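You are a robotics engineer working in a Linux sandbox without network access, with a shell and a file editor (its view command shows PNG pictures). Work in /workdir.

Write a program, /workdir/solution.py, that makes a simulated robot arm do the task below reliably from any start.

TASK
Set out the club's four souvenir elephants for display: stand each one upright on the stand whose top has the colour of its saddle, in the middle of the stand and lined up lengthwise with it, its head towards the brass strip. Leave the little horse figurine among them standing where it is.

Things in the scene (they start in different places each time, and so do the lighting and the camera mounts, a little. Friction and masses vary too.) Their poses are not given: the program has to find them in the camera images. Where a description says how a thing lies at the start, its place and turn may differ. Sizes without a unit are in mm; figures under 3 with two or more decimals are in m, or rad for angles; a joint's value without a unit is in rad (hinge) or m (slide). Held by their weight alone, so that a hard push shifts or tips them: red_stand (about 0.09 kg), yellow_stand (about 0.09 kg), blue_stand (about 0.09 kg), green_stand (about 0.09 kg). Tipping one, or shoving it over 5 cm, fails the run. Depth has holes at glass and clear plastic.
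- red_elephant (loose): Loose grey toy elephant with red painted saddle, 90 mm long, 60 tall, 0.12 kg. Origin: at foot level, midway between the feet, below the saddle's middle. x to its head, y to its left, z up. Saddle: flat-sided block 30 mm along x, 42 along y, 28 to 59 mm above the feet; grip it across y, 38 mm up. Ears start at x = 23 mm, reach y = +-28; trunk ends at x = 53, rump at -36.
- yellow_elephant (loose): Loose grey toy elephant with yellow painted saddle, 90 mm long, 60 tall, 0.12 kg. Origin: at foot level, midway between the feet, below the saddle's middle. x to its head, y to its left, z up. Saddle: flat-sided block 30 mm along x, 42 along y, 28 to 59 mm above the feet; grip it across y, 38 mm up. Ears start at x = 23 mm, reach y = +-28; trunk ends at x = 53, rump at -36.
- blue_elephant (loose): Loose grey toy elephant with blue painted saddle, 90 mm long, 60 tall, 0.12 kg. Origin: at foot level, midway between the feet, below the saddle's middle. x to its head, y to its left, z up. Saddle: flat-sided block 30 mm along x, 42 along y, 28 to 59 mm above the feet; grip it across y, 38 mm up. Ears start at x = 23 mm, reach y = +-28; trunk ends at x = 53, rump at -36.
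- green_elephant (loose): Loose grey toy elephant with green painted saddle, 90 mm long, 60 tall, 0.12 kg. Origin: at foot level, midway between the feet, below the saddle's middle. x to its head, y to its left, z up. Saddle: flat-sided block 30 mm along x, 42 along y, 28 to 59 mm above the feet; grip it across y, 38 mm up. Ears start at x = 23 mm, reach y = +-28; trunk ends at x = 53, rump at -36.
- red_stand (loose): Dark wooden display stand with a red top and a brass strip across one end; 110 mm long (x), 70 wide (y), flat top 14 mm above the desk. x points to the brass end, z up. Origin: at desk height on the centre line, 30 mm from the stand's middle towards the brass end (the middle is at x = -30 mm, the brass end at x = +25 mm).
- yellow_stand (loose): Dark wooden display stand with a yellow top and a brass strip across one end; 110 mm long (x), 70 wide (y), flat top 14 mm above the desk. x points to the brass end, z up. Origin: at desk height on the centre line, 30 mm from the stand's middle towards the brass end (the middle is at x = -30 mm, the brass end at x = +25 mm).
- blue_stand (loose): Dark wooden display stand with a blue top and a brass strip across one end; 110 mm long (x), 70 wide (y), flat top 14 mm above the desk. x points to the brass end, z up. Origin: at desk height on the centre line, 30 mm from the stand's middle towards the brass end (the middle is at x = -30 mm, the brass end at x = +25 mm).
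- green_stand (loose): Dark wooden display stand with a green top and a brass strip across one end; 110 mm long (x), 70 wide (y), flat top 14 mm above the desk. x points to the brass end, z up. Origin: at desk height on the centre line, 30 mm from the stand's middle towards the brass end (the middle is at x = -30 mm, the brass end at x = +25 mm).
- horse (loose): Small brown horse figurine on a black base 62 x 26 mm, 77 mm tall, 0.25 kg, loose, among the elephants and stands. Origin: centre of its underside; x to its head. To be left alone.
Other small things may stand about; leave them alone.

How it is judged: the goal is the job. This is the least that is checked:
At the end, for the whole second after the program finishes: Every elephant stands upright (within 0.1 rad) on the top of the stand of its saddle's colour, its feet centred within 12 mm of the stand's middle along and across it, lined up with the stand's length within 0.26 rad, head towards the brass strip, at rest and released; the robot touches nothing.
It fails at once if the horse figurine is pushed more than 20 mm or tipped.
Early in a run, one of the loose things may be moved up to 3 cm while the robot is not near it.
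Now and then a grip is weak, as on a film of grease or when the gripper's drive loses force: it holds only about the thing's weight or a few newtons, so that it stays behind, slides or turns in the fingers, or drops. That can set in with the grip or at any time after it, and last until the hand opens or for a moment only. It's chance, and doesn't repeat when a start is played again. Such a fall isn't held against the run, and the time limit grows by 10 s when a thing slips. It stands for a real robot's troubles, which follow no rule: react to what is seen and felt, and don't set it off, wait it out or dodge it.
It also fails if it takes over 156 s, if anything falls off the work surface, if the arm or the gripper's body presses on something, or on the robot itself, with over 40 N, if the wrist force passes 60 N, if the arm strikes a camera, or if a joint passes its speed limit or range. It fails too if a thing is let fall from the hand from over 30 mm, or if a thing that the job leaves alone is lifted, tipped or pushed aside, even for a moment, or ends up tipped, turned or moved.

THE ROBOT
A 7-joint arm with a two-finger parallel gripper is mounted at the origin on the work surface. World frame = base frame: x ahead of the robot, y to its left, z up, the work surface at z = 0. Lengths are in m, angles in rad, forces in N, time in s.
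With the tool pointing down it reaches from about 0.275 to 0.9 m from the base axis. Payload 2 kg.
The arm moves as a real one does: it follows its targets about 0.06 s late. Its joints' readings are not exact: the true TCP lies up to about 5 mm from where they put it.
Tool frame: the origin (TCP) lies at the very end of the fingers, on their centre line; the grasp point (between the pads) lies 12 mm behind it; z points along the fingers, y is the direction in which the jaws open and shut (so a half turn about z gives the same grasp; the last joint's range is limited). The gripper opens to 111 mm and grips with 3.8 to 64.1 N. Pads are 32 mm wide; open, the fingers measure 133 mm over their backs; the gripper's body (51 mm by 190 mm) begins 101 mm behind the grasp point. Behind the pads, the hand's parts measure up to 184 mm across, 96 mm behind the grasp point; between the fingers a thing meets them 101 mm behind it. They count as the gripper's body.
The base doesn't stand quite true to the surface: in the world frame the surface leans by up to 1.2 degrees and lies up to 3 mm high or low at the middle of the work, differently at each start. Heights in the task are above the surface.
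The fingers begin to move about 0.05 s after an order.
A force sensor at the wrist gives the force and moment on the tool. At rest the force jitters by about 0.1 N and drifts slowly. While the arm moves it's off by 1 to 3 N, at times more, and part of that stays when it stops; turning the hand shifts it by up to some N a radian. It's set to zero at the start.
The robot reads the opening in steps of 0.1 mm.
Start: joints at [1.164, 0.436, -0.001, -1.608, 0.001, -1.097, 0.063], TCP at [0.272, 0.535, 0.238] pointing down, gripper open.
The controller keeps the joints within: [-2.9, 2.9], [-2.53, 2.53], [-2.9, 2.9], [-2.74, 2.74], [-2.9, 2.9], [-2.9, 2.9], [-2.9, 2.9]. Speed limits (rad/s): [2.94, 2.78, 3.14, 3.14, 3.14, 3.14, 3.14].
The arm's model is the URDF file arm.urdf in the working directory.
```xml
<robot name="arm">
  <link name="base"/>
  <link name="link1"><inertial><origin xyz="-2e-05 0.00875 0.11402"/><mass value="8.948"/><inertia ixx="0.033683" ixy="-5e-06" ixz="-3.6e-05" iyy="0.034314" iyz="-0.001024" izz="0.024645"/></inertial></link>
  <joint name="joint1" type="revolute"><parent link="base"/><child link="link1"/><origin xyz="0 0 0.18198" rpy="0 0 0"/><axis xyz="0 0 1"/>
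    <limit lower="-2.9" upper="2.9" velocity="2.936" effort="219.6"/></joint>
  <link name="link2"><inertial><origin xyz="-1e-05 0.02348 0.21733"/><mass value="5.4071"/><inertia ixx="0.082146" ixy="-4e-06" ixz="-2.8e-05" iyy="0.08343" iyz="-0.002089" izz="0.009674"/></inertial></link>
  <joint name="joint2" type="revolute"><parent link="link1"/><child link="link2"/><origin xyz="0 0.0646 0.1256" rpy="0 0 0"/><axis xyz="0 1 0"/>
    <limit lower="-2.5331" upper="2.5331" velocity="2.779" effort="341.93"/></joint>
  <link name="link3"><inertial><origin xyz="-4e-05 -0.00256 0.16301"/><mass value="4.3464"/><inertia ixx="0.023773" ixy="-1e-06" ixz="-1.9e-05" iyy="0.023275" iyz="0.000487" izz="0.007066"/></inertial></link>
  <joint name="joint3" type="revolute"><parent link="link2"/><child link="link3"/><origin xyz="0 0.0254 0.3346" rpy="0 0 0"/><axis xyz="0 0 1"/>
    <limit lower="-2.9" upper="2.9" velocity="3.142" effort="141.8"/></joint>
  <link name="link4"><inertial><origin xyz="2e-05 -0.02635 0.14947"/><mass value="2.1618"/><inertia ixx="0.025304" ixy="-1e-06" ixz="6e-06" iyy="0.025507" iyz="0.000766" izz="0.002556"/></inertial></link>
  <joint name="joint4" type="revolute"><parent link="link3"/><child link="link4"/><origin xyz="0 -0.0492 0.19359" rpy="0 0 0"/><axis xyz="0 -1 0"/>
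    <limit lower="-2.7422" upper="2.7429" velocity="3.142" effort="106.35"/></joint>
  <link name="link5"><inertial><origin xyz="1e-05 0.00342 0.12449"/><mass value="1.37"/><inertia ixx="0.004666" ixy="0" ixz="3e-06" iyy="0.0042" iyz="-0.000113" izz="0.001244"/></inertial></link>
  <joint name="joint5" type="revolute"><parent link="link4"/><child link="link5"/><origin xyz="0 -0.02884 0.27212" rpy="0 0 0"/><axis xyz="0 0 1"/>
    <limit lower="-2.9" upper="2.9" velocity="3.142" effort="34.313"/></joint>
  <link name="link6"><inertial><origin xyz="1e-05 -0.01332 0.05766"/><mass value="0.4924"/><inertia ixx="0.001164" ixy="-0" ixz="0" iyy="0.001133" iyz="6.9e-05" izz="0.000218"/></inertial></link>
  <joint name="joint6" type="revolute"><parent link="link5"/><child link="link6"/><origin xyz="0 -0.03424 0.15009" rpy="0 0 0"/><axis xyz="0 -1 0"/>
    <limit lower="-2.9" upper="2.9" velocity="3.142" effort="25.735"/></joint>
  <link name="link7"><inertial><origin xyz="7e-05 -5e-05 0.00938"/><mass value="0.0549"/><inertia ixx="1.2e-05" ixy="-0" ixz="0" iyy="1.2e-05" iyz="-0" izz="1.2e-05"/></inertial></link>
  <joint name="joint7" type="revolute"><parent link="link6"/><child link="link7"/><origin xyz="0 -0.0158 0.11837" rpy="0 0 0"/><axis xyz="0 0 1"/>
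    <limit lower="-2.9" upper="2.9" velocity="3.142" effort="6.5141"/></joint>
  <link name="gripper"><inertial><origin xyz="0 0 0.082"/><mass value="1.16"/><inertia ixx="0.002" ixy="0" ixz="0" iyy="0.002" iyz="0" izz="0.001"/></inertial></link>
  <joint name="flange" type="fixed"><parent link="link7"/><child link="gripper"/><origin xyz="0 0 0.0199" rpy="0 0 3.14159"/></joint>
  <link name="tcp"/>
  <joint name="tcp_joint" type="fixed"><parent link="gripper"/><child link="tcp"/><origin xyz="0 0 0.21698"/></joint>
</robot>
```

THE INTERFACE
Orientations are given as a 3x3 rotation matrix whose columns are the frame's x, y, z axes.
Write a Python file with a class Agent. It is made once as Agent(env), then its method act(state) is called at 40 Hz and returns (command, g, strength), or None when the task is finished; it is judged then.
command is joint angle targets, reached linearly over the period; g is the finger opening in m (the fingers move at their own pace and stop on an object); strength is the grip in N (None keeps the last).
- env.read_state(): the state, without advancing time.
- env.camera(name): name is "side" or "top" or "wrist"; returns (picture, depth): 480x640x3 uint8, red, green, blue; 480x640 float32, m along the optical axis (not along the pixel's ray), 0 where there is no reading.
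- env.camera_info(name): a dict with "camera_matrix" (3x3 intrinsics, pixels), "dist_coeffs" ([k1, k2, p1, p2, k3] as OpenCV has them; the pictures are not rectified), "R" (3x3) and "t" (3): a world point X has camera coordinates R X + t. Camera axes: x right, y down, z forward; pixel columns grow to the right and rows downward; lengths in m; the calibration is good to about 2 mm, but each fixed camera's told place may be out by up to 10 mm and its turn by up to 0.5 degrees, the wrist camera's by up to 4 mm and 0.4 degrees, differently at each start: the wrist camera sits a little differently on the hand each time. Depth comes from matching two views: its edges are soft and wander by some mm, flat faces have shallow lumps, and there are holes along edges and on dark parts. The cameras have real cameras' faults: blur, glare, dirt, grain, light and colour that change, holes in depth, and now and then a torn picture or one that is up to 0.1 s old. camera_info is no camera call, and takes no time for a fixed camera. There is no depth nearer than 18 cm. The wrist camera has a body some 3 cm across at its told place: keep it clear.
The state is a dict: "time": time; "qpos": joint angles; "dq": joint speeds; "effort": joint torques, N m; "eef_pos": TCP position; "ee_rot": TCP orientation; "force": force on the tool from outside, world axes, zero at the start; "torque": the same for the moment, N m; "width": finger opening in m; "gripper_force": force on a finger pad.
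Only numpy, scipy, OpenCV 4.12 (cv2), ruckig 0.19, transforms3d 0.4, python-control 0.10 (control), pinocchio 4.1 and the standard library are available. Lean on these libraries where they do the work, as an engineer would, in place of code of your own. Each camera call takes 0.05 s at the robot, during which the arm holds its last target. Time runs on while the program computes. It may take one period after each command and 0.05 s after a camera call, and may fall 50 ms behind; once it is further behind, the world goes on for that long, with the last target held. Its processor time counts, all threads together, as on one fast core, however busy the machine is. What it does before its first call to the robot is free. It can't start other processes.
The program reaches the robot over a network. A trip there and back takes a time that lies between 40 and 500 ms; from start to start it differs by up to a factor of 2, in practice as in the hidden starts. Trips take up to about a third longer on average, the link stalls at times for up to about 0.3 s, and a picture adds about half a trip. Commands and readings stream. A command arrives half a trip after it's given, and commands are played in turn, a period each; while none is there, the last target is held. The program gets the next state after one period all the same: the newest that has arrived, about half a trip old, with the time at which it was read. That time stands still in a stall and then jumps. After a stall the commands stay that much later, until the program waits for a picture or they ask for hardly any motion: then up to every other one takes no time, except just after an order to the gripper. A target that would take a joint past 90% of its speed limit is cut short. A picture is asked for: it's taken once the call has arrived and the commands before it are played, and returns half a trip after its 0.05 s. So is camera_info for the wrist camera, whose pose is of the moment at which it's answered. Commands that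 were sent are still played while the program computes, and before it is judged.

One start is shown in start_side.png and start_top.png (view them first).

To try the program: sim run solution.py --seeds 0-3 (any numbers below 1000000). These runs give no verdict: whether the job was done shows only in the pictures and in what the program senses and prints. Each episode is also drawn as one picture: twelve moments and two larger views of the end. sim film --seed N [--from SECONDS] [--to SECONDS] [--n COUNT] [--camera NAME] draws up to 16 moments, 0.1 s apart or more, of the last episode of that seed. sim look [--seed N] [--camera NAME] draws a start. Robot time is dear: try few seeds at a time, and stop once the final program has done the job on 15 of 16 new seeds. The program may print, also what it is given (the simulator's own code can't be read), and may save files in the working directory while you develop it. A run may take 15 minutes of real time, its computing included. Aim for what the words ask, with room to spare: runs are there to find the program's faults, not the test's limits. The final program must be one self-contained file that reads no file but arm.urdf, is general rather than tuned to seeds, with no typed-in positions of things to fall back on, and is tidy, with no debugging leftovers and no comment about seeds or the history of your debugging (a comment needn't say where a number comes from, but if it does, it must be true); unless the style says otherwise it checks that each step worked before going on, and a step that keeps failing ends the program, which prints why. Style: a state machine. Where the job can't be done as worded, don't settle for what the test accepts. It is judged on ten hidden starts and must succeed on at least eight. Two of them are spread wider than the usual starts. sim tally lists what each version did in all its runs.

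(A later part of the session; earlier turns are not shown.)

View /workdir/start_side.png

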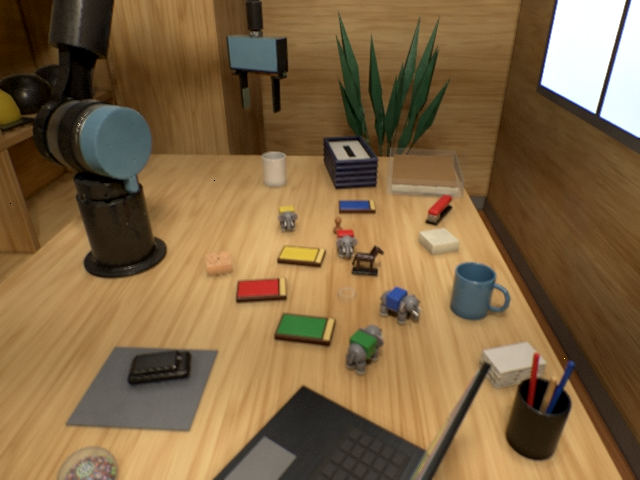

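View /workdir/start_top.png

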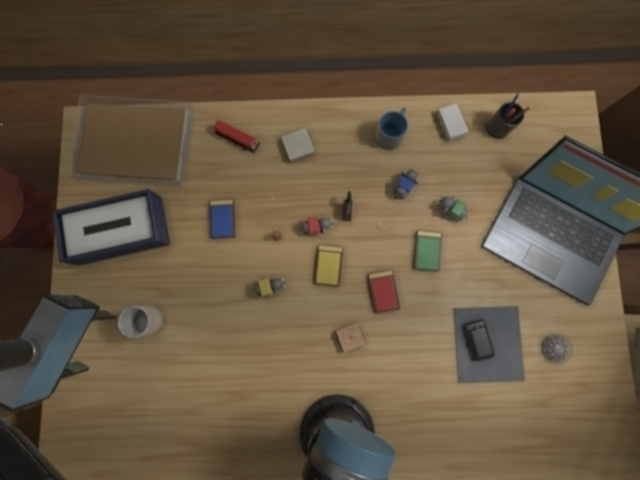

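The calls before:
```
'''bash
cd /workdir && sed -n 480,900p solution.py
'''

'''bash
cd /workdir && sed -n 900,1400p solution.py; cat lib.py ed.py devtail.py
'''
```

```text
        saddle = seen & (np.abs(behind) < 0.004) & (np.abs(model[:, 0]) < 0.012) & (model[:, 2] > 0.03)
        return (np.sum(seen & (behind > 0.012)) / facing.sum() + 3 * np.mean(surface[:, 2] < -0.004)
                + 0.2 * np.sum(saddle & ~view.painted[colour][pixels]) / max(saddle.sum(), 10))

    def fit(self, view, frame, starts, mask, colour, motion):
        """The best pose for the masked pixels, and its quality. Poses are relative to frame."""
        points, on_saddle = to_local(frame, view.points[mask]), view.painted[colour][mask].astype(int)
        if len(points) < 60:
            return starts[0], 0.0
        noise = 0.003 if view.on_wrist else 0.005
        poses = starts
        for count, scales in ((200, np.geomspace(0.015, 0.004, 12)), (1000, np.geomspace(0.005, noise / 1.5, 8))):
            some = thin_out(np.arange(len(points)), count)
            poses, misses = self.refine(poses, points[some], on_saddle[some], motion, scales)
            support = np.mean(np.exp(-(misses / noise) ** 2), axis=1)
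            best = np.argsort(-support)[:6]
            poses, support, misses = poses[best], support[best], misses[best]
        strangers = np.mean(np.abs(misses) > 0.012, axis=1).min()  # points on its neighbours
        quality = support / max(1 - strangers, 0.7) - [self.contradiction(view, frame @ pose, colour) for pose in poses]
        return poses[np.argmax(quality)], quality.max()

    def find(self, view, colour, near=None, may_have_fallen=True):
        """The pose of the loose elephant of this colour, or None if it is not in the view."""
        searches = [([(0, 0)], self.STANDING_MOTION)]
        if may_have_fallen:
            rolls_and_pitches = [(0, 0), (1.57, 0), (-1.57, 0), (3.14, 0), (0.7, 0), (-0.7, 0), (0, 1), (0, -1.3)]
            searches.append((rolls_and_pitches, self.ANY_MOTION))
        patches = view.patches(colour, 0.018, 0.095, 6e-5, near)[:5]
        best, best_quality = None, TRUSTED_FIT
        for (attitudes, motion), patch in itertools.product(searches, patches):
            seen = np.median(patch, axis=0)
            centre = seen + 0.016 * (seen - view.eye[:3, 3]) / np.linalg.norm(seen - view.eye[:3, 3])
            mask = view.valid & (view.height > 0.018) & (np.linalg.norm(view.points - centre, axis=-1) < 0.055)
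            starts = [make_pose(centre, Rotation.from_euler("xyz", (roll, pitch, yaw)).as_rotvec())
                      @ make_pose(-SADDLE_CENTRE) for roll, pitch in attitudes for yaw in np.arange(12) * np.pi / 6]
            pose, quality = self.fit(view, np.eye(4), starts, mask, colour, motion)
            if view.on_wrist and motion is self.STANDING_MOTION:
                leaning, leaning_quality = self.fit(view, np.eye(4), [pose], mask, colour, self.ANY_MOTION)
                if not is_upright(leaning) and leaning_quality > quality + 0.01:
                    pose, quality = leaning, leaning_quality
            if quality > best_quality:
                best, best_quality = pose, quality
            if best_quality > (0.75 if view.on_wrist else 0.6):
                break
        return upright(best, best[2, 3]) if best is not None and is_upright(best) else best

    def find_again(self, view, colour, expected):
        """The elephant's pose if the view shows it about where it is expected, else None."""
        centre = to_parent(expected, LENGTH_GRIP_POINT)
        mask = view.valid & (view.height > 0.018) & (np.linalg.norm(view.points - centre, axis=-1) < 0.05)
        motion = self.STANDING_MOTION if is_upright(expected) else self.ANY_MOTION
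        pose, quality = self.fit(view, np.eye(4), [expected], mask, colour, motion)
        distance, angle = difference(pose, expected)
        return pose if quality > TRUSTED_FIT and distance < 0.012 and angle < 0.2 else None

    def find_held(self, view, colour, expected, opening):
        """The held elephant's pose in the tool frame, or None if it cannot be made out."""
        local = to_local(view.tool, view.points)
        mask = (view.valid & (view.height > 0.02) & (np.abs(local[..., 1]) < opening / 2 + 0.008)
                & (np.hypot(local[..., 0], local[..., 2]) < 0.075))
        pose, quality = self.fit(view, view.tool, [expected], mask, colour, self.HELD_MOTION)
        if quality < 0.7:
            grasp_point = make_pose((0, 0, -PAD_DEPTH))
            starts = [make_pose((0, 0, slide - PAD_DEPTH), (0, turn, 0)) @ relative(grasp_point, expected)
                      for slide in (0, 0.012, 0.024) for turn in np.arange(12) * np.pi / 6]
            pose, quality = self.fit(view, view.tool, starts, mask, colour, self.HELD_MOTION)
        return pose if quality > TRUSTED_FIT else None


def fit_stand(view, guess, colour=None):
    """The middle of a stand's top near a guess, as a pose; None if the view does not bear it out.
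    Its paint is checked only if a colour is given."""
    near = view.valid & (np.linalg.norm(view.points[..., :2] - guess[:2, 3], axis=-1) < 0.11)
    points, heights = to_local(guess, view.points[near])[:, :2], view.height[near]
    on_top, on_desk = np.abs(heights - STAND_TOP) < 0.004, heights < 0.004
    if on_top.sum() < 100:
        return None

    def outside(chosen, shifts):
        shifts = np.atleast_2d(shifts)
        turned = (points[chosen] @ (1, 1j) - (shifts[:, :2] @ (1, 1j))[:, None]) * np.exp(-1j * shifts[:, 2:])
        return np.maximum(np.abs(turned.real) - STAND_HALF[0], np.abs(turned.imag) - STAND_HALF[1])

    shifts = np.mgrid[-0.036:0.037:0.006, -0.036:0.037:0.006, -0.3:0.31:0.15].reshape(3, -1).T
    some = thin_out(np.flatnonzero(on_top | on_desk), 1000)
    cost = (outside(some, shifts) < 0) @ np.where(on_top[some], -1.0, 3.0) + np.abs(shifts) @ (60, 60, 8)
    shift = shifts[np.argmin(cost)]
    rim = thin_out(np.flatnonzero((on_top | on_desk) & (np.abs(outside(slice(None), shift)[0]) < 0.012)), 3000)

    def misses(shift):
        wrong_side = outside(rim, shift)[0] * np.where(on_top[rim], 1, -1)
        return np.r_[0.001 * np.logaddexp(0, wrong_side / 0.001), shift * (0.05, 0.05, 0.005)]

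    shift = optimize.least_squares(misses, shift, loss="cauchy", f_scale=0.002, x_scale=(1, 1, 20), ftol=1e-4).x
    inside = outside(slice(None), shift)[0] < -0.002
    seen = np.sum(inside & on_top)
    if seen < 60 or np.sum(inside & on_desk) > 0.1 * seen:
        return None
    if colour is not None and np.sum(inside & on_top & view.painted[colour][near]) < 0.2 * seen:
        return None
    return guess @ make_pose((*shift[:2], 0), (0, 0, shift[2]))


def face_brass(view, stand):
    """The stand's pose with x to the brass strip, which a dark line parts from the paint.
    The direction is left as it is if either end is hidden."""
    def band(x):
        pixels = view.pixels(to_parent(stand, np.array([(x, y, 0) for y in np.linspace(-0.026, 0.026, 27)])))
        seen = view.free[pixels] & ~(view.valid[pixels] & (view.height[pixels] > 0.02))
        return np.median(view.rgb[pixels][seen], axis=0) if seen.sum() > 5 else np.full(3, np.nan)

    contrast = []
    for end in (1, -1):
        paint, line, strip = band(end * 0.028), band(end * 0.0385), band(end * 0.046)
        contrast.append((np.linalg.norm(strip - line) + max(0, strip.sum() - line.sum())
                         + np.linalg.norm(paint - line)) / paint.sum())
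    return stand @ make_pose(turn=(0, 0, np.pi)) if contrast[1] > contrast[0] else stand


def find_stand(view, colour, known=None):
    """The stand of this colour anywhere in the view, or None."""
    for patch in view.patches(colour, 0.008, 0.02, 1.2e-3, known)[:3]:
        centre, size, angle = cv2.minAreaRect(patch[:, :2].astype(np.float32))
        yaw = np.radians(angle + 90 * (size[0] < size[1]))
        if known is not None and abs(wrap(yaw - heading(known))) > np.pi / 2:
            yaw += np.pi
        stand = fit_stand(view, make_pose((*centre, STAND_TOP), (0, 0, yaw)), colour)
        if stand is not None:
            return face_brass(view, stand)
    return None


def crowds(obstacles, stand):
    """Whether something takes up the room that an elephant and the fingers need on the stand."""
    local = to_local(stand, obstacles)
    return np.sum((local[:, 2] > 0.008) & (box_distance(local[:, :2], (0.008, 0), (0.046, 0.033)) < 0)) > 15


def stands_well(elephant, stand, slack=1.0):
    offset = relative(stand, elephant)
    return (np.abs(offset[:3, 3]).max() < PLACE_TOLERANCE * slack and is_upright(offset)
            and abs(heading(offset)) < TURN_TOLERANCE * slack)


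class HeightMap:
    """The height of whatever stands on each cell of the desk, as last seen."""

    CORNER, STEP, CELLS = np.array([0.1, -0.7]), 0.005, np.array([170, 280])
    CLEAR_THING_HEIGHT = 0.03

    def __init__(self):
        self.heights = np.zeros(self.CELLS, np.float32)

    @classmethod
    def covers(cls, points):
        return np.all((points[:, :2] > cls.CORNER) & (points[:, :2] < cls.CORNER + cls.CELLS * cls.STEP), axis=1)

    def cells(self, points):
        return tuple(np.clip(((points[..., axis] - self.CORNER[axis]) / self.STEP).astype(int), 0,
                             self.CELLS[axis] - 1) for axis in (0, 1))

    def measure(self, view, with_holes):
        """The heights in one view; -1 where it shows nothing."""
        stray = np.abs(view.depth - cv2.medianBlur(view.depth, 5)) > 0.02
        points = view.points[view.valid & ~stray]
        if with_holes:
            points = np.vstack([points, view.clear_things(self.CLEAR_THING_HEIGHT)])
        points = points[self.covers(points)]
        points[points[:, 2] < (0.005 if view.on_wrist else 0.009), 2] = 0
        seen = np.full(self.CELLS, -1, np.float32)
        np.maximum.at(seen, self.cells(points), points[:, 2].astype(np.float32))
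        if not view.on_wrist:  # allow for the error in the top camera's place
            seen = np.where(seen >= 0, ndimage.maximum_filter(seen, 3), seen)
        return seen

    def update(self, view):
        seen = self.measure(view, with_holes=True)
        self.heights = np.where(seen >= 0, seen, self.heights)

    def add_changes(self, view):
        """Enter only what has turned up in a new place, keeping the finer earlier readings."""
        seen = self.measure(view, with_holes=False)
        new = without_specks(seen > self.widened(0.02) + 0.015)
        self.heights = np.where(grow(new, 3), np.maximum(seen, self.heights), self.heights)

    def erase(self, points):
        mask = np.zeros(self.CELLS, bool)
        mask[self.cells(points)] = True
        self.heights[grow(mask, 2)] = 0

    def widened(self, radius):
        size = 2 * round(radius / self.STEP) + 1
        return cv2.dilate(self.heights, cv2.getStructuringElement(cv2.MORPH_ELLIPSE, (size, size)))

    def points(self, mask):
        return np.c_[self.CORNER + (np.argwhere(mask) + 0.5) * self.STEP, self.heights[mask]]

    def obstacles(self, centre, beyond=0.0):
        points = self.points(self.heights > 0)
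        distance = np.linalg.norm(points[:, :2] - centre[:2], axis=1)
        return points[(distance >= beyond) & (distance < 0.6)]

    def free_places(self, near, room):
        """The middles of bare patches of desk within easy reach, the nearest first."""
        mask = (self.widened(room) == 0) & np.all(np.indices(self.CELLS) % 4 == 0, axis=0)
        places = self.points(mask)
        radius = np.hypot(places[:, 0], places[:, 1])
        places = places[(radius > 0.34) & (radius < 0.72) & (places[:, 0] > 0.25)]
        return places[np.argsort(np.linalg.norm(places[:, :2] - near[:2], axis=1))]

    def route(self, start, goal, hand, load=None):
        """Waypoints from start to goal that keep the hand and its load (tool-frame points) above
        everything. With a load it is the cheapest of many curves, bare desk beneath being cheap."""
        widened = self.widened(0.02)
        share = np.linspace(0, 1, 36)
        lines = start + np.outer(share, goal - start)
        bows = np.c_[3 * share * (1 - share) ** 2, 3 * share ** 2 * (1 - share)]
        bends = np.random.default_rng(0).normal(size=(250, 2, 2)) * np.linspace(0, 0.2, 250)[:, None, None]
        timings = [share, np.clip(2 * share, 0, 1), np.clip(2 * share - 1, 0, 1), np.clip(2 * share - 0.5, 0, 1)]
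        if load is None:
            bends, timings = bends[:1], timings[:1]
        probes = hand if load is None else np.vstack([load, hand[hand[:, 2] > -0.01]])
        options = []
        for timing in timings:
            paths = np.tile(lines, (len(bends), 1, 1))
            paths[..., :2] += bows @ bends
            paths[..., 3:] = start[3:] + np.outer(timing, (goal - start)[3:])
            least_radius = min(0.33, np.hypot(*start[:2]), np.hypot(*goal[:2]))
            radius = np.linalg.norm(paths[..., :2], axis=-1, keepdims=True)
            paths[..., :2] *= np.maximum(radius, least_radius) / radius
            turns = np.array([waypoint_pose(waypoint)[:3, :3].T for waypoint in paths[0]])
            beneath = widened[self.cells(paths[:, :, None, :2] + (probes @ turns)[..., :2])].max(axis=-1)
            steps = np.linalg.norm(np.gradient(paths, axis=1) * (1, 1, 0, 0.1, 0.1, 0.08), axis=-1)
            costs = np.sum(steps * (1 + 60 * beneath), axis=1) + 3 * beneath.max(axis=1) + (radius > 0.8).sum(axis=(1, 2))
            options.append((costs.min(), paths[np.argmin(costs)]))
        path = smooth_path(min(options, key=lambda option: option[0])[1], 0.005)

        turns = np.array([waypoint_pose(waypoint)[:3, :3].T for waypoint in path])
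        needed = path[:, 2] if load is None else np.full(len(path), 0.0)
        for points, least, margin in ((hand, 0.0, 0.025), (load, CARRY_HEIGHT, HOVER_HEIGHT)):
            if points is not None:
                offsets = points @ turns
                ground = widened[self.cells(path[:, None, :2] + offsets[..., :2])]
                needed = np.maximum(needed, (np.maximum(ground + margin, least) - offsets[..., 2]).max(axis=1))
        along = np.arange(len(path)) * 0.005
        path[:, 2] = (needed - 0.6 * np.maximum(np.abs(along[:, None] - along) - 0.015, 0)).max(axis=1)
        return [start, *path, goal]


# ------------------------------------------------------------------------------------- grips

@dataclass
class Grip:
    tool: np.ndarray  # the tool's pose for closing
    width: float  # of the elephant between the pads
    opening: float
    clearance: float
    cost: float

    @property
    def by_saddle(self):
        return self.width < 0.05


def possible_grips(elephant, obstacles):
    """The grips that have room, the safest and plainest first."""
    grips = []
    for tool, width, opening, awkwardness in itertools.chain(
            saddle_grips(elephant), length_grips(elephant), height_grips(elephant)):
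        clearance = hand_clearance(tool, opening, width + 0.003, obstacles)
        grips.append(Grip(tool, width, opening, clearance, awkwardness + max(0, GOOD_CLEARANCE - clearance) * 1500))
        if grips[-1].cost == 0:
            break
    return sorted((grip for grip in grips if grip.clearance > LEAST_CLEARANCE), key=lambda grip: grip.cost)


def saddle_grips(elephant):
    """Across the saddle, with the camera on the side of the head."""
    if abs(elephant[2, 1]) > 0.65 or elephant[2, 2] < -0.45:
        return
    level = np.arctan2(elephant[2, 0], elephant[2, 2]) * (tilt(elephant) > 0.35) / 2
    for pitch, back, rise, gap in itertools.product((0, -0.4, 0.4), (0, 0.007, 0.014), (0, 0.008), (0.012, 0.008, 0.005)):
        tool = (elephant @ make_pose((-back, 0, GRIP_HEIGHT + rise), (0, level + pitch, 0))
                @ POINT_DOWN @ make_pose((0, 0, PAD_DEPTH)))
        awkwardness = 8 * abs(pitch) + 250 * (back + rise) + 250 * (0.012 - gap)
        yield tool, 2 * SADDLE_HALF[1], 2 * (SADDLE_HALF[1] + gap), awkwardness


def length_grips(elephant):
    """By trunk and rump. Leaning towards the elephant's back lets it be rolled upright."""
    if abs(elephant[2, 0]) > 0.45:
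        return
    centre = to_parent(elephant, LENGTH_GRIP_POINT) + (0, 0, 0.005)
    roll = np.arctan2(*relative(upright(elephant, 0), elephant)[[1, 2], 2])
    best_lean = np.clip(roll / 2, -0.65, 0.65)
    for lean, turn, gap in itertools.product(best_lean + np.array([0, -0.15, 0.15, -0.3, 0.3, -0.65, 0.65]),
                                             (1, -1), (0.013, 0.009)):
        tool = (make_pose(centre, (0, 0, heading(elephant))) @ make_pose(turn=(-lean, 0, 0))
                @ make_pose(turn=(0, 0, turn * np.pi / 2)) @ POINT_DOWN @ make_pose((0, 0, PAD_DEPTH)))
        yield tool, TRUNK_TO_RUMP, TRUNK_TO_RUMP + 2 * gap, 12 + 8 * abs(lean - best_lean) + 400 * (0.013 - gap)


def height_grips(elephant):
    """By feet and saddle, for moving a lying elephant to where there is room to roll it upright."""
    if abs(elephant[2, 1]) < 0.85:
        return
    for lean, turn, shift, gap in itertools.product((0, -0.35, 0.35), (0, np.pi), (0, -0.008), (0.012, 0.007)):
        centre = to_parent(elephant, np.array([shift, 0, FEET_TO_SADDLE / 2])) + (0, 0, 0.005)
        tool = (make_pose(centre, (0, 0, heading(elephant) + turn)) @ make_pose(turn=(0, lean, 0))
                @ POINT_DOWN @ make_pose((0, 0, PAD_DEPTH)))
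        yield tool, FEET_TO_SADDLE, FEET_TO_SADDLE + 2 * gap, 20 + 8 * abs(lean) + 400 * (0.012 - gap - shift)


# ----------------------------------------------------------------------------- state machine

class Agent:
    """Each state returns the next one; those that take time yield once per control period."""

    def __init__(self, env):
        self.env = env
        self.arm, self.shape, self.map = Arm(), ElephantShape(), HeightMap()
        self.desk = np.eye(4)
        self.cameras = {}
        self.state = self.joints = self.yaw = self.home = None
        self.opening, self.strength = FULL_OPENING, CARRY_STRENGTH
        self.elephants, self.stands = {}, {}
        self.waiting, self.put_off = list(COLOURS), []
        self.tries = Counter()
        self.colour = None  # of the elephant being worked on
        self.grip = None
        self.held = None  # its pose in the tool frame
        self.target = None  # where it is to be set down
        self.just_lifted = self.inspected = False
        self.machine = self.run()

    def act(self, state):
        self.state = state
        if self.joints is None:
            self.joints = np.array(state["qpos"], float)
        try:
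            next(self.machine)
        except StopIteration:
            return None
        return self.joints, self.opening, self.strength

    def run(self):
        step = self.survey
        try:
            while step is not None:
                try:
                    outcome = step()
                    step = (yield from outcome) if isinstance(outcome, GeneratorType) else outcome
                except Unreachable as reason:
                    self.count_try("reach", str(reason))
                    step = self.lower_blind if self.opening == 0 and not self.hand_is_empty() else self.find_elephant
        except Failure as reason:
            print(f"Stopped: {reason}.")
        else:
            self.report("all four elephants stand on their stands")

    def report(self, news):
        print(f"{self.state['time']:6.1f} s  {news}")

    def count_try(self, kind, trouble):
        self.tries[kind, self.colour] += 1
        if self.tries[kind, self.colour] > MOST_TRIES[kind]:
            raise Failure(f"{self.colour}: {trouble}")

    # States

    def survey(self):
        """Correct the wrist camera's place by the fingers, and find everything from above."""
        self.yaw = self.joints[0] - self.joints[6]
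        self.home = self.waypoint()
        self.cameras["top"] = Camera(self.env.camera_info("top"), np.eye(4))
        wrist = self.cameras["wrist"] = Camera(self.env.camera_info("wrist"), self.arm.tool(self.joints))
        errors = [wrist.mount_error(*self.env.camera("wrist"), self.state["width"]) for _ in range(3)]
        errors = [error for error in errors if error is not None]
        if errors:
            wrist.mount[:3, 3] -= np.median(errors, axis=0)
        else:
            self.report("the fingers were not made out; the wrist camera's told place is used")
        for number, overview in enumerate(self.overviews()):
            view = yield from overview
            if number == 0:
                self.desk = view.desk
                self.map.update(view)
            for colour in COLOURS:
                if self.elephants.get(colour) is None:
                    self.elephants[colour] = self.shape.find(view, colour, may_have_fallen=False)
                if self.stands.get(colour) is None:
                    self.stands[colour] = find_stand(view, colour)
            missing = [colour for colour in COLOURS if self.elephants[colour] is None or self.stands[colour] is None]
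            if not missing:
                return self.choose
        raise Failure(f"the elephant or the stand is not seen for {', '.join(missing)}")

    def choose(self):
        """Take first the elephants that stand close to a stand which is yet to be filled."""
        if not self.waiting:
            return None if self.inspected or self.state["time"] > TIME_LIMIT - 15 else self.inspect

        def order(colour):
            room = [difference(self.elephants[colour], self.stands[other])[0] for other in self.waiting if other != colour]
            return self.put_off.count(colour), min(room + [0.13]), difference(self.stands[colour], self.tool())[0]

        self.colour = min(self.waiting, key=order)
        return self.find_stand

    def find_stand(self):
        """Measure the stand from close by, and see that nothing else is on it."""
        known = self.stands[self.colour]
        view = yield from self.look_at(known)
        stand = fit_stand(view, known, self.colour)
        stand = find_stand(view, self.colour, known) if stand is None else face_brass(view, stand)
        if stand is None:
            self.count_try("stand", "the stand is not found")
            self.stands[self.colour] = yield from self.hunt("stand", known, find_stand)
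            return self.find_stand
        self.stands[self.colour] = stand
        distance, angle = difference(stand, known)
```

```text
        distance, angle = difference(stand, known)
        if distance > 0.035 or angle > 0.5:
            self.count_try("stand", "the stand's place or its brass end is not clear")
            return self.find_stand
        if crowds(view.obstacles(stand[:3, 3]), stand):
            own = self.shape.find(view, self.colour, stand)
            if own is None or crowds(view.obstacles(stand[:3, 3], to_parent(own, self.shape.surface)), stand):
                return self.wait_turn("something is in the way on the stand")
            self.elephants[self.colour] = own
        return self.find_elephant

    def find_elephant(self):
        """Measure the elephant from close by; accept it if it stands well, else plan a grip."""
        known = self.elephants[self.colour]
        for _ in range(3):
            view = yield from self.look_at(known)
            elephant = self.shape.find(view, self.colour, known)
            if elephant is None:
                return self.search
            distance, angle = difference(upright(known, 0), upright(elephant, 0))
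            known = self.elephants[self.colour] = elephant
            if distance < 0.035 and angle < 0.8:
                break
        if difference(elephant, self.stands[self.colour])[0] < 0.08:
            stand = fit_stand(view, self.stands[self.colour], self.colour)
            if stand is not None:
                self.stands[self.colour] = stand
            if stands_well(elephant, self.stands[self.colour]):
                offset = relative(self.stands[self.colour], elephant)
                self.report(f"{self.colour} elephant placed: {offset[0, 3] * 1000:+.1f} mm along, "
                            f"{offset[1, 3] * 1000:+.1f} mm across, turned {heading(offset):+.2f} rad")
                self.waiting.remove(self.colour)
                return self.choose
        if not is_upright(elephant):
            self.report(f"{self.colour} elephant leans by {tilt(elephant):.2f} rad")

        centre = to_parent(elephant, LENGTH_GRIP_POINT)
        obstacles = np.vstack([view.obstacles(centre, to_parent(elephant, self.shape.surface)),
                               self.map.obstacles(centre, beyond=0.1), to_parent(elephant, self.shape.ears)])
        neighbour_may_go_first = self.colour not in self.put_off and any(
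            difference(elephant, self.elephants[other])[0] < 0.13
            for other in self.waiting if other != self.colour and other not in self.put_off)
        reachable = (grip for grip in possible_grips(elephant, obstacles)
                     if self.can_reach([self.before(grip.tool), grip.tool]))
        # Each path that has proved impossible after all rules out one more grip.
        grips = list(itertools.islice(reachable, 1 + self.tries["reach", self.colour]))
        if grips and not (grips[-1].cost > 4 and neighbour_may_go_first):
            self.grip = grips[-1]
            return self.approach
        return self.wait_turn("there is no room for the fingers")

    def search(self):
        self.count_try("search", "the elephant keeps getting lost")
        self.elephants[self.colour] = yield from self.hunt("elephant", self.elephants[self.colour], self.shape.find)
        return self.find_elephant

    def approach(self):
        """Bring the open fingers just over the elephant, and correct their aim by a last look."""
        self.count_try("grip", "the elephant cannot be gripped and placed")
        grip = self.grip
        self.opening, self.strength = min(self.opening, grip.opening), CARRY_STRENGTH
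        yield from self.travel(self.waypoint(self.before(grip.tool)))
        self.opening = grip.opening
        yield from self.wait_for_fingers()
        for _ in range(3):
            known = self.elephants[self.colour]
            elephant = self.shape.find_again((yield from self.look("wrist")), self.colour, known)
            if elephant is None:
                break
            shift = to_parent(elephant, LENGTH_GRIP_POINT) - to_parent(known, LENGTH_GRIP_POINT)
            self.elephants[self.colour], grip.tool = elephant, make_pose(shift) @ grip.tool
            if np.linalg.norm(shift) < 0.003:
                return self.take
            yield from self.move_to(self.before(grip.tool), APPROACH_SPEED)
        self.report(f"{self.colour} elephant is not quite where it was seen")
        return self.find_elephant

    def take(self):
        """Go down, close on the elephant and lift it."""
        grip, elephant = self.grip, self.elephants[self.colour]
        if (yield from self.move_to(grip.tool, APPROACH_SPEED, self.force_watch(10))):
            self.report(f"{self.colour}: the fingers met something on the way down")
            return self.let_go
        yield from self.settle()
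        self.opening, self.inspected = 0.0, False
        yield from self.wait_for_fingers()
        if abs(self.state["width"] - grip.width) > 0.1 * grip.width or self.grip_is_weak():
            self.report(f"{self.colour}: poor grip ({self.state['width'] * 1000:.0f} mm, {self.state['gripper_force']:.0f} N)")
            return self.let_go
        self.held = relative(self.measured_tool(), elephant)
        if grip.by_saddle:
            self.held[1, 3] = 0  # the pads have centred it
        self.target, self.just_lifted = elephant, True
        surface = to_parent(elephant, self.shape.surface)
        self.map.erase(surface)
        rise = max(CARRY_HEIGHT - surface[:, 2].min(), 0.032)
        yield from self.move_to(make_pose((0, 0, rise)) @ grip.tool, APPROACH_SPEED)
        return self.check_hold

    def check_hold(self):
        """See how the elephant sits in the fingers, and decide where it is to go."""
        just_lifted, self.just_lifted = self.just_lifted, False
        self.map.add_changes((yield from self.look("top")))
        _, slip = yield from self.look_at_held()
        if self.held is None:
            return self.dropped if self.hand_is_empty() else self.lower_blind
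        if slip is not None and just_lifted and is_upright(self.target) and slip < 0.3:
            return self.set_down
        far_to_go = difference(self.tool() @ self.held, self.stands[self.colour])[0] > 0.15
        if not self.grip.by_saddle or slip is not None and (slip > 0.3 or far_to_go):
            return self.put_aside
        self.target = self.stands[self.colour]
        return self.carry

    def put_aside(self):
        """Choose a bare place and an attitude in which the held elephant can be let go."""
        now, grip_frame = self.tool() @ self.held, np.linalg.inv(self.held)
        surroundings = self.map.obstacles(now[:3, 3]) + (0, 0, 0.012)
        places = self.map.free_places(now[:3, 3], 0.06 if self.grip.by_saddle else 0.08)[:100]
        choices = sorted(itertools.product(places, np.arange(-3, 5) * np.pi / 4),
                         key=lambda choice: np.linalg.norm(choice[0][:2] - now[:2, 3]) + 0.04 * abs(choice[1]))
        for roll, pitch in RELEASE_ATTITUDES:
            attitude = make_pose(turn=(roll, pitch, 0)) @ make_pose(-LENGTH_GRIP_POINT)
            attitude[2, 3] -= to_parent(attitude, self.shape.surface)[:, 2].min()
            if (attitude @ grip_frame)[2, 2] > -0.35:
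                continue
            poses = (make_pose(place, (0, 0, heading(now) + turn)) @ attitude for place, turn in choices)
            roomy = (pose for pose in poses if hand_clearance(
                pose @ grip_frame, self.grip.opening, self.grip.width, surroundings) > GOOD_CLEARANCE)
            for pose in itertools.islice(roomy, 30):
                tool = pose @ grip_frame
                if self.can_reach([make_pose((0, 0, 0.05)) @ tool, tool, self.before(tool)]):
                    self.target = pose
                    return self.carry
        return self.lower_blind

    def carry(self):
        """Bring the elephant over the target, stopping if the fingers or the wrist feel a change."""
        self.count_try("carry", "the elephant keeps slipping")
        goal = self.waypoint(make_pose((0, 0, HOVER_HEIGHT)) @ self.target @ np.linalg.inv(self.held))
        route = self.map.route(self.waypoint(), goal, hand_probes(self.grip.width), to_parent(self.held, self.shape.probes))
        losing, knocked, was_weak = self.width_watch(), self.force_watch(12), self.grip_is_weak()

        def alarm():
            return losing() or knocked() or (self.grip_is_weak() and not was_weak)

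        return self.check_hold if (yield from self.follow(route, CARRY_SPEED, alarm)) else self.align

    def align(self):
        """Just above the target: look again at the elephant in the fingers, and at the stand."""
        view, slip = yield from self.look_at_held()
        if self.held is None:
            return self.dropped if self.hand_is_empty() else self.lower_blind
        if self.target is self.stands[self.colour]:
            stand = fit_stand(view, self.target)
            if stand is not None and difference(stand, self.target)[0] > 0.005:
                self.report(f"{self.colour} stand has moved")
                self.target = self.stands[self.colour] = stand
                return self.carry
        if slip is not None and slip > 0.15:
            tool = self.target @ np.linalg.inv(self.held)
            surroundings = self.map.obstacles(tool[:3, 3], beyond=0.04)
            if (hand_clearance(tool, self.grip.width, self.grip.width, surroundings) < GOOD_CLEARANCE
                    or not self.can_reach([tool, self.before(tool)])):
                return self.put_aside
        return self.set_down

    def set_down(self):
        """Lower the elephant onto the target until it is felt to stand."""
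        tool = self.target @ np.linalg.inv(self.held)
        start, above = self.waypoint(), pose_waypoint(tool, self.yaw)
        above[2] += HOVER_HEIGHT
        yield from self.follow([start, np.r_[start[:2], max(start[2], above[2]), start[3:]], above], APPROACH_SPEED)
        self.strength = TOUCH_STRENGTH if self.grip.by_saddle else CARRY_STRENGTH
        nearly_down = tool[2, 3] + 0.005
        stages = [(nearly_down, LOWER_SPEED), (tool[2, 3] - 0.006, CREEP_SPEED)]
        if self.grip.by_saddle:
            # Were it to drop now, the fingers would shut and meet its saddle: pass that height slowly.
            saddle = self.target[2, 3] + FEET_TO_SADDLE
            stages = [(max(saddle + 0.003, nearly_down), LOWER_SPEED),
                      (max(saddle - 0.003, nearly_down), CREEP_SPEED)] + stages
            self.grip.opening = self.grip.width + 0.013
        yield from self.lower(stages)
        if self.hand_is_empty():
            return self.dropped
        self.elephants[self.colour] = self.target
        return self.let_go

    def lower_blind(self):
        """The elephant hangs in an unknown way: lower it over bare desk until it touches."""
        self.report(f"{self.colour} elephant hangs askew and is put down")
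        now = self.waypoint()
        goal = np.r_[now[:2], 0.09, 0, 0, now[5]]
        if self.map.widened(0.055)[self.map.cells(now[:2])] > STAND_TOP + 0.008:
            places = self.map.free_places(now, 0.06)
            if not len(places):
                raise Failure("there is no room to put an elephant down")
            goal[:2] = places[0, :2]
        if np.any(goal[:2] != now[:2]) or np.abs(now[3:5]).max() > 0.1:
            hanging = box_corners(np.array([0, 0, 0.02]), 0.025)
            yield from self.follow(self.map.route(now, goal, hand_probes(self.grip.width), hanging), CARRY_SPEED / 2)
        self.strength = TOUCH_STRENGTH
        yield from self.lower([(STAND_TOP + 0.008, LOWER_SPEED / 4)])
        if self.hand_is_empty():
            return self.dropped
        self.grip.opening = max(self.grip.opening, LOOK_OPENING)
        self.elephants[self.colour] = self.tool()
        return self.let_go

    def dropped(self):
        self.report(f"{self.colour} elephant has slipped out of the fingers")
        self.elephants[self.colour], self.held = self.tool(), None
        yield from self.move_to(make_pose((0, 0, 0.04)) @ self.tool(), APPROACH_SPEED)
        return self.find_elephant

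    def let_go(self):
        self.opening, self.held = self.grip.opening, None
        yield from self.wait_for_fingers()
        if self.state["width"] < self.opening - 0.004:
            raise Failure("the fingers do not open")
        yield from self.move_to(self.before(self.tool()), 1.5 * APPROACH_SPEED)
        return self.find_elephant

    def inspect(self):
        """With the arm out of the way, see from above that all four still stand well."""
        self.waiting, self.inspected = list(COLOURS), True
        for _ in range(3):
            view = yield from self.look_from_above()
            for colour in list(self.waiting):
                elephant = self.shape.find(view, colour, self.stands[colour], may_have_fallen=False)
                stand = fit_stand(view, self.stands[colour])
                if elephant is not None and stand is not None and stands_well(elephant, stand, 1.5):
                    self.waiting.remove(colour)
            if not self.waiting:
                return None
        self.report(f"looking closely at {', '.join(self.waiting)}")
        return self.choose

    def wait_turn(self, trouble):
        self.count_try("blocked", trouble)
        self.report(f"{self.colour} has to wait: {trouble}")
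        self.put_off.append(self.colour)
        return self.choose

    # Sensing

    def tool(self):
        return relative(self.desk, self.arm.tool(self.joints))

    def measured_tool(self):
        return relative(self.desk, self.arm.tool(np.array(self.state["qpos"], float)))

    def hand_is_empty(self):
        return self.state["width"] < 0.002

    def grip_is_weak(self):
        return self.state["gripper_force"] < 0.6 * self.strength

    def width_watch(self):
        width = self.state["width"]
        return lambda: abs(self.state["width"] - width) > 0.0008 or self.hand_is_empty()

    def force_watch(self, limit):
        rest = np.array(self.state["force"])
        return lambda: np.linalg.norm(self.state["force"] - rest) > limit

    def look(self, name):
        """A view taken with the arm at rest. A wrist view also renews the desk frame."""
        for _ in range(3):
            yield from self.settle()
            before = self.state["qpos"]
            picture, depth = self.env.camera(name)
            self.state = self.env.read_state()
            if np.abs(self.state["qpos"] - before).max() < 0.0015:
                break
        camera, tool = self.cameras[name], self.arm.tool(np.array(self.state["qpos"], float))
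        eye = tool @ camera.mount if name == "wrist" else camera.mount
        view = View(camera, picture, depth, eye, tool, self.state["width"], self.desk, name == "wrist")
        if view.on_wrist:
            self.desk = view.desk
        return view

    def look_at(self, thing, height=LOOK_HEIGHT):
        """A wrist view of a thing, with the hand lined up with it."""
        tool = upright(thing, height) @ make_pose((-LOOK_SETBACK, 0, 0)) @ POINT_DOWN
        radius = np.hypot(*tool[:2, 3])
        tool[:2, 3] *= np.clip(radius, 0.29, 0.82) / radius
        self.opening = min(self.opening, LOOK_OPENING)
        under_hand = to_parent(tool, hand_probes(self.opening))
        tool[2, 3] += max(0, np.max(self.map.widened(0.02)[self.map.cells(under_hand)] + 0.025 - under_hand[:, 2]))
        yield from self.travel(self.waypoint(tool))
        view = yield from self.look("wrist")
        self.map.update(view)
        return view

    def look_from_above(self):
        if np.linalg.norm(self.waypoint()[:3] - self.home[:3]) > 0.03:
            yield from self.travel(self.home)
        return (yield from self.look("top"))

    def overviews(self, near=None):
        """Ever wider looks: around a place, with the top camera, then a sweep of the wrist camera."""
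        if near is not None:
            yield self.look_at(near, OVERVIEW_HEIGHT)
        for _ in range(3):
            yield self.look_from_above()
        for radius, bearing in ((0.45, 0.7), (0.45, 0.0), (0.45, -0.6), (0.62, -0.3), (0.62, 0.35)):
            yield self.look_at(make_pose(turn=(0, 0, bearing)) @ make_pose((radius, 0, 0)), OVERVIEW_HEIGHT)

    def hunt(self, name, known, finder):
        for overview in self.overviews(known):
            found = finder((yield from overview), self.colour, known)
            if found is not None:
                return found
        raise Failure(f"the {self.colour} {name} is nowhere to be seen")

    def look_at_held(self):
        """Measure the held elephant's pose, which becomes None if it is gone or not made out.
        Returns the view and, if the elephant is slipping, the angle by which it has turned."""
        expected, self.held = self.held, None
        for _ in range(2):
            view = yield from self.look("wrist")
            if self.hand_is_empty():
                break
            self.held = self.shape.find_held(view, self.colour, expected, self.state["width"])
            if self.held is not None:
                distance, angle = difference(expected, self.held)
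                if distance < 0.007 and angle < 0.15 and not self.grip_is_weak():
                    break
                self.report(f"{self.colour} elephant slips ({distance * 1000:.0f} mm, {angle:.2f} rad, "
                            f"grip {self.state['gripper_force']:.0f} N)")
                return view, angle
        return view, None

    # Motion

    def waypoint(self, tool=None):
        """The present waypoint, or that of a tool pose, wound within the last joint's reach."""
        if tool is None:
            return pose_waypoint(self.tool(), self.yaw)
        waypoint = pose_waypoint(tool, self.yaw)
        middle = np.arctan2(tool[1, 3], tool[0, 3]) + 0.09
        if abs(waypoint[5] - middle) > (3.35 if abs(waypoint[5] - self.yaw) < 0.5 else np.pi):
            waypoint[5] = middle + wrap(waypoint[5] - middle)
        return waypoint

    @staticmethod
    def before(tool):
        """The pose from which the fingers go straight in along their length."""
        return tool @ make_pose((0, 0, -0.063))

    def trace(self, corners):
        path = smooth_path(corners)
        return path, self.arm.trace(self.joints, [self.desk @ waypoint_pose(waypoint) for waypoint in path])

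    def can_reach(self, tools):
        corners = [self.waypoint(), self.waypoint(tools[0])]
        for tool in tools[1:]:
            corners.append(pose_waypoint(tool, corners[-1][5]))
        try:
            joints = self.trace(corners)[1][1:]
        except Unreachable:
            return False
        return bool(np.all(np.abs(joints) < np.maximum(Arm.LIMITS - 0.05, np.abs(self.joints) + 0.02)))

    def follow(self, corners, speed, alarm=None):
        """Move through the waypoints. Brakes and returns True if the alarm goes off."""
        path, joints = self.trace(corners)
        shares = np.c_[np.linalg.norm(np.diff(path[:, :3], axis=0), axis=1) / speed, np.diff(joints, axis=0) / JOINT_SPEEDS]
        spans = np.linalg.norm(shares, 4, axis=1)
        spans = np.maximum(spans / 1.2, ndimage.gaussian_filter1d(ndimage.maximum_filter1d(spans, 9), 4))
        clock = np.r_[0, np.cumsum(spans + 1e-9)]
        planner, now, then = ruckig.Ruckig(1, PERIOD), ruckig.InputParameter(1), ruckig.OutputParameter(1)
        now.target_position, now.max_velocity = [clock[-1]], [1.0]
        ramp = np.clip(speed / 0.6, 0.12, 0.55)
        now.max_acceleration, now.max_jerk = [1 / ramp], [1.5 / ramp ** 2]
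        stopped, result = False, ruckig.Result.Working
        while result == ruckig.Result.Working:
            if not stopped and alarm is not None and alarm():
                stopped = True
                now.control_interface = ruckig.ControlInterface.Velocity
                now.max_jerk = [6 / ramp ** 2]
            result = planner.update(now, then)
            then.pass_to_input(now)
            self.joints = np.array([np.interp(then.new_position[0], clock, column) for column in joints.T])
            self.yaw = np.interp(then.new_position[0], clock, path[:, 5])
            yield
        return stopped

    def move_to(self, tool, speed, alarm=None):
        return (yield from self.follow([self.waypoint(), pose_waypoint(tool, self.yaw)], speed, alarm))

    def travel(self, goal):
        """Move the empty hand over whatever lies between."""
        hand = np.vstack([hand_probes(self.opening), hand_probes(self.state["width"])])
        yield from self.follow(self.map.route(self.waypoint(), goal, hand), TRAVEL_SPEED)

    def lower(self, stages):
        """Go down through (height, speed) stages until the load is felt to rest or is gone."""
        yield from self.settle()
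        rest = self.state["force"][2]

        def touching():
            return self.state["force"][2] - rest > 4

        for height, speed in stages:
            for _ in range(4):
                if touching() or self.hand_is_empty():
                    return
                tool, losing = self.tool(), self.width_watch()
                if tool[2, 3] < height + 0.001:
                    break
                tool[2, 3] = height
                if not (yield from self.move_to(tool, speed, lambda: touching() or losing())):
                    break
                yield from self.settle()
                if losing():
                    yield from self.wait_for_fingers()
        yield from self.settle()

    def settle(self):
        """Wait until the readings show the arm at rest at its target, or for long at rest near it."""
        since = began = self.state["time"]
        while self.state["time"] - began < 3:
            error = np.abs(self.state["qpos"] - self.joints).max()
            if np.abs(self.state["dq"]).max() > 0.012:
                since = self.state["time"]
            if self.state["time"] - since >= (0.07 if error < 0.0015 else 0.45):
                return
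            yield

    def wait_for_fingers(self):
        """Wait until the fingers have reached their opening, or have rested on something."""
        since = began = self.state["time"]
        width = self.state["width"]
        while abs(self.state["width"] - self.opening) > 0.0015 and self.state["time"] - began < 2.5:
            if abs(self.state["width"] - width) > 0.0003 or self.state["gripper_force"] < 0.2:
                since, width = self.state["time"], self.state["width"]
            if self.opening == 0 and self.state["time"] - since > 0.2:
                return
            yield
import pickle,glob,time,numpy as np,cv2,solution as S
np.set_printoptions(precision=4,suppress=True,linewidth=160)
arm=S.Arm();sh=S.ElephantShape();_c={}
def load(f):
    if isinstance(f,int): f=sorted(glob.glob('logs/*.pkl'))[f]
    rec,log=pickle.load(open(f,'rb'))
    for r in rec:
        r['im']=cv2.imdecode(r['im'],1);r['d']=(cv2.imdecode(r['d'],-1)/(1e4 if r['name']=='wrist' else 2e3)).astype(np.float32);r['map']=r['map']/1000
    return rec,log
def view(r):
    if r['name'] not in _c: _c[r['name']]=S.Camera(dict(camera_matrix=r['K'],dist_coeffs=r['D'],R=np.eye(3),t=np.zeros(3)),np.eye(4))
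    cam=_c[r['name']];cam.mount=r['mount'];tool=arm.tool(r['st']['qpos']);w=r['name']=='wrist'
    return S.View(cam,r['im'],r['d'],tool@cam.mount if w else cam.mount,tool,r['st']['width'],r['desk'],w)
def cm(h,top=.12): return cv2.applyColorMap(np.clip(h/top*255,0,255).astype(np.uint8),cv2.COLORMAP_TURBO)
def mosaic(ims,n,f='m.png'):
    ims=[cv2.resize(i,(640,480),interpolation=0) for i in ims]
    while len(ims)%n: ims.append(ims[0]*0)
    cv2.imwrite(f,np.vstack([np.hstack(ims[i:i+n]) for i in range(0,len(ims),n)]))
def mapimg(m): return cm(m[::-1,::-1][20:150,53:227])
class Ed:
    def __enter__(s): s.s=open('/workdir/solution.py').read(); return s
    def rep(s,a,b,n=1):
        assert s.s.count(a)==n,(a,s.s.count(a)); s.s=s.s.replace(a,b)
    def between(s,a,b,new):
        i=s.s.index(a);j=s.s.index(b,i); s.s=s.s[:i]+new+s.s[j:]
    def __exit__(s,t,*a):
        if t is None: open('/workdir/solution.py','w').write(s.s)

# ---- development wrapper
import pickle, time as _t, traceback
np.set_printoptions(precision=4, suppress=True, linewidth=170)
_Base = Agent
class Agent(_Base):
    def __init__(s, env):
        s.rec=[]; s.log=[]; s.quals=[]
        super().__init__(env)
        for n in "survey choose find_stand find_elephant search approach take check_hold put_aside carry align set_down lower_blind dropped let_go inspect".split():
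            s.wrapstate(n)
        of=s.shape.fit
        def fit(*a):
            r=of(*a); s.quals.append(round(float(r[1]),2)); return r
        s.shape.fit=fit
        cam=env.camera
        class E:
            read_state=staticmethod(env.read_state); camera_info=staticmethod(env.camera_info)
            @staticmethod
            def camera(n):
                r=cam(n); s.last=r; return r
        s.env=E
    def wrapstate(s,n):
        f=getattr(s,n)
        def g():
            t=s.state['time']; s.now=n; s.quals=[]
            try:
                r=f()
                if isinstance(r,GeneratorType): r=yield from r
            except Unreachable as e:
                print('   UNREACHABLE',n,e); raise
            x=''
            if n=='survey': x=str({c:(s.elephants[c][:2,3].round(3).tolist(),round(float(heading(s.elephants[c])),2),s.stands[c][:2,3].round(3).tolist(),round(float(heading(s.stands[c])),2)) for c in COLOURS})+str(s.cameras['wrist'].mount[:3,3])
            if n=='find_elephant' and s.grip and r==s.approach: x=f'clear {s.grip.clearance:.4f} cost {s.grip.cost:.1f} open {s.grip.opening:.3f} e {s.elephants[s.colour][:3,3]} {s.elephants[s.colour][2,:3]}'
            if n in('take','check_hold','align') and s.held is not None: x=f'held {s.held[:3,3]} pitch {s.held[2,0]:.3f} w {s.state["width"]:.4f}'
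            if n=='set_down': x=f'err {(s.measured_tool()@s.held)[:3,3]-s.target[:3,3]} F {s.state["force"].round(1)} desk {[round(float(to_parent(r["desk"],s.target[:3,3]*(1,1,0))[2])*1e3,1) for r in s.rec[-6:]+[dict(desk=s.desk)]]}'
            if n=='carry': x=f'zmax {max(l[0]["eef_pos"][2] for l in s.log if l[0]["time"]>t):.3f} q {s.joints.round(2)}'
            print(f'   {t:6.1f} {n} {s.state["time"]-t:.1f}s {s.quals or ""} {x}')
            return r
        setattr(s,n,g)
    def look(s,name):
        d=s.desk
        v=yield from super().look(name)
        s.rec.append(dict(name=name,im=cv2.imencode('.jpg',s.last[0],[1,95])[1],d=cv2.imencode('.png',(s.last[1]*(1e4 if name=='wrist' else 2e3)).astype(np.uint16))[1],st=s.state,desk=d,now=s.now,colour=s.colour,held=s.held,mount=s.cameras[name].mount,K=s.cameras[name].matrix,D=s.cameras[name].distortion,map=(s.map.heights*1000).astype(np.uint8),target=s.target,stands=dict(s.stands),eleph=dict(s.elephants)))
        return v
    def act(s,st):
        try: r=super().act(st)
        except Exception:
            print(traceback.format_exc()); r=None
        if r is None:
            fn=f'/workdir/logs/{int(_t.time())}_{os.getpid()}.pkl'; print('log',fn)
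            pickle.dump((s.rec,s.log),open(fn,'wb'))
        else: s.log.append((st,r,s.now))
        return r
```

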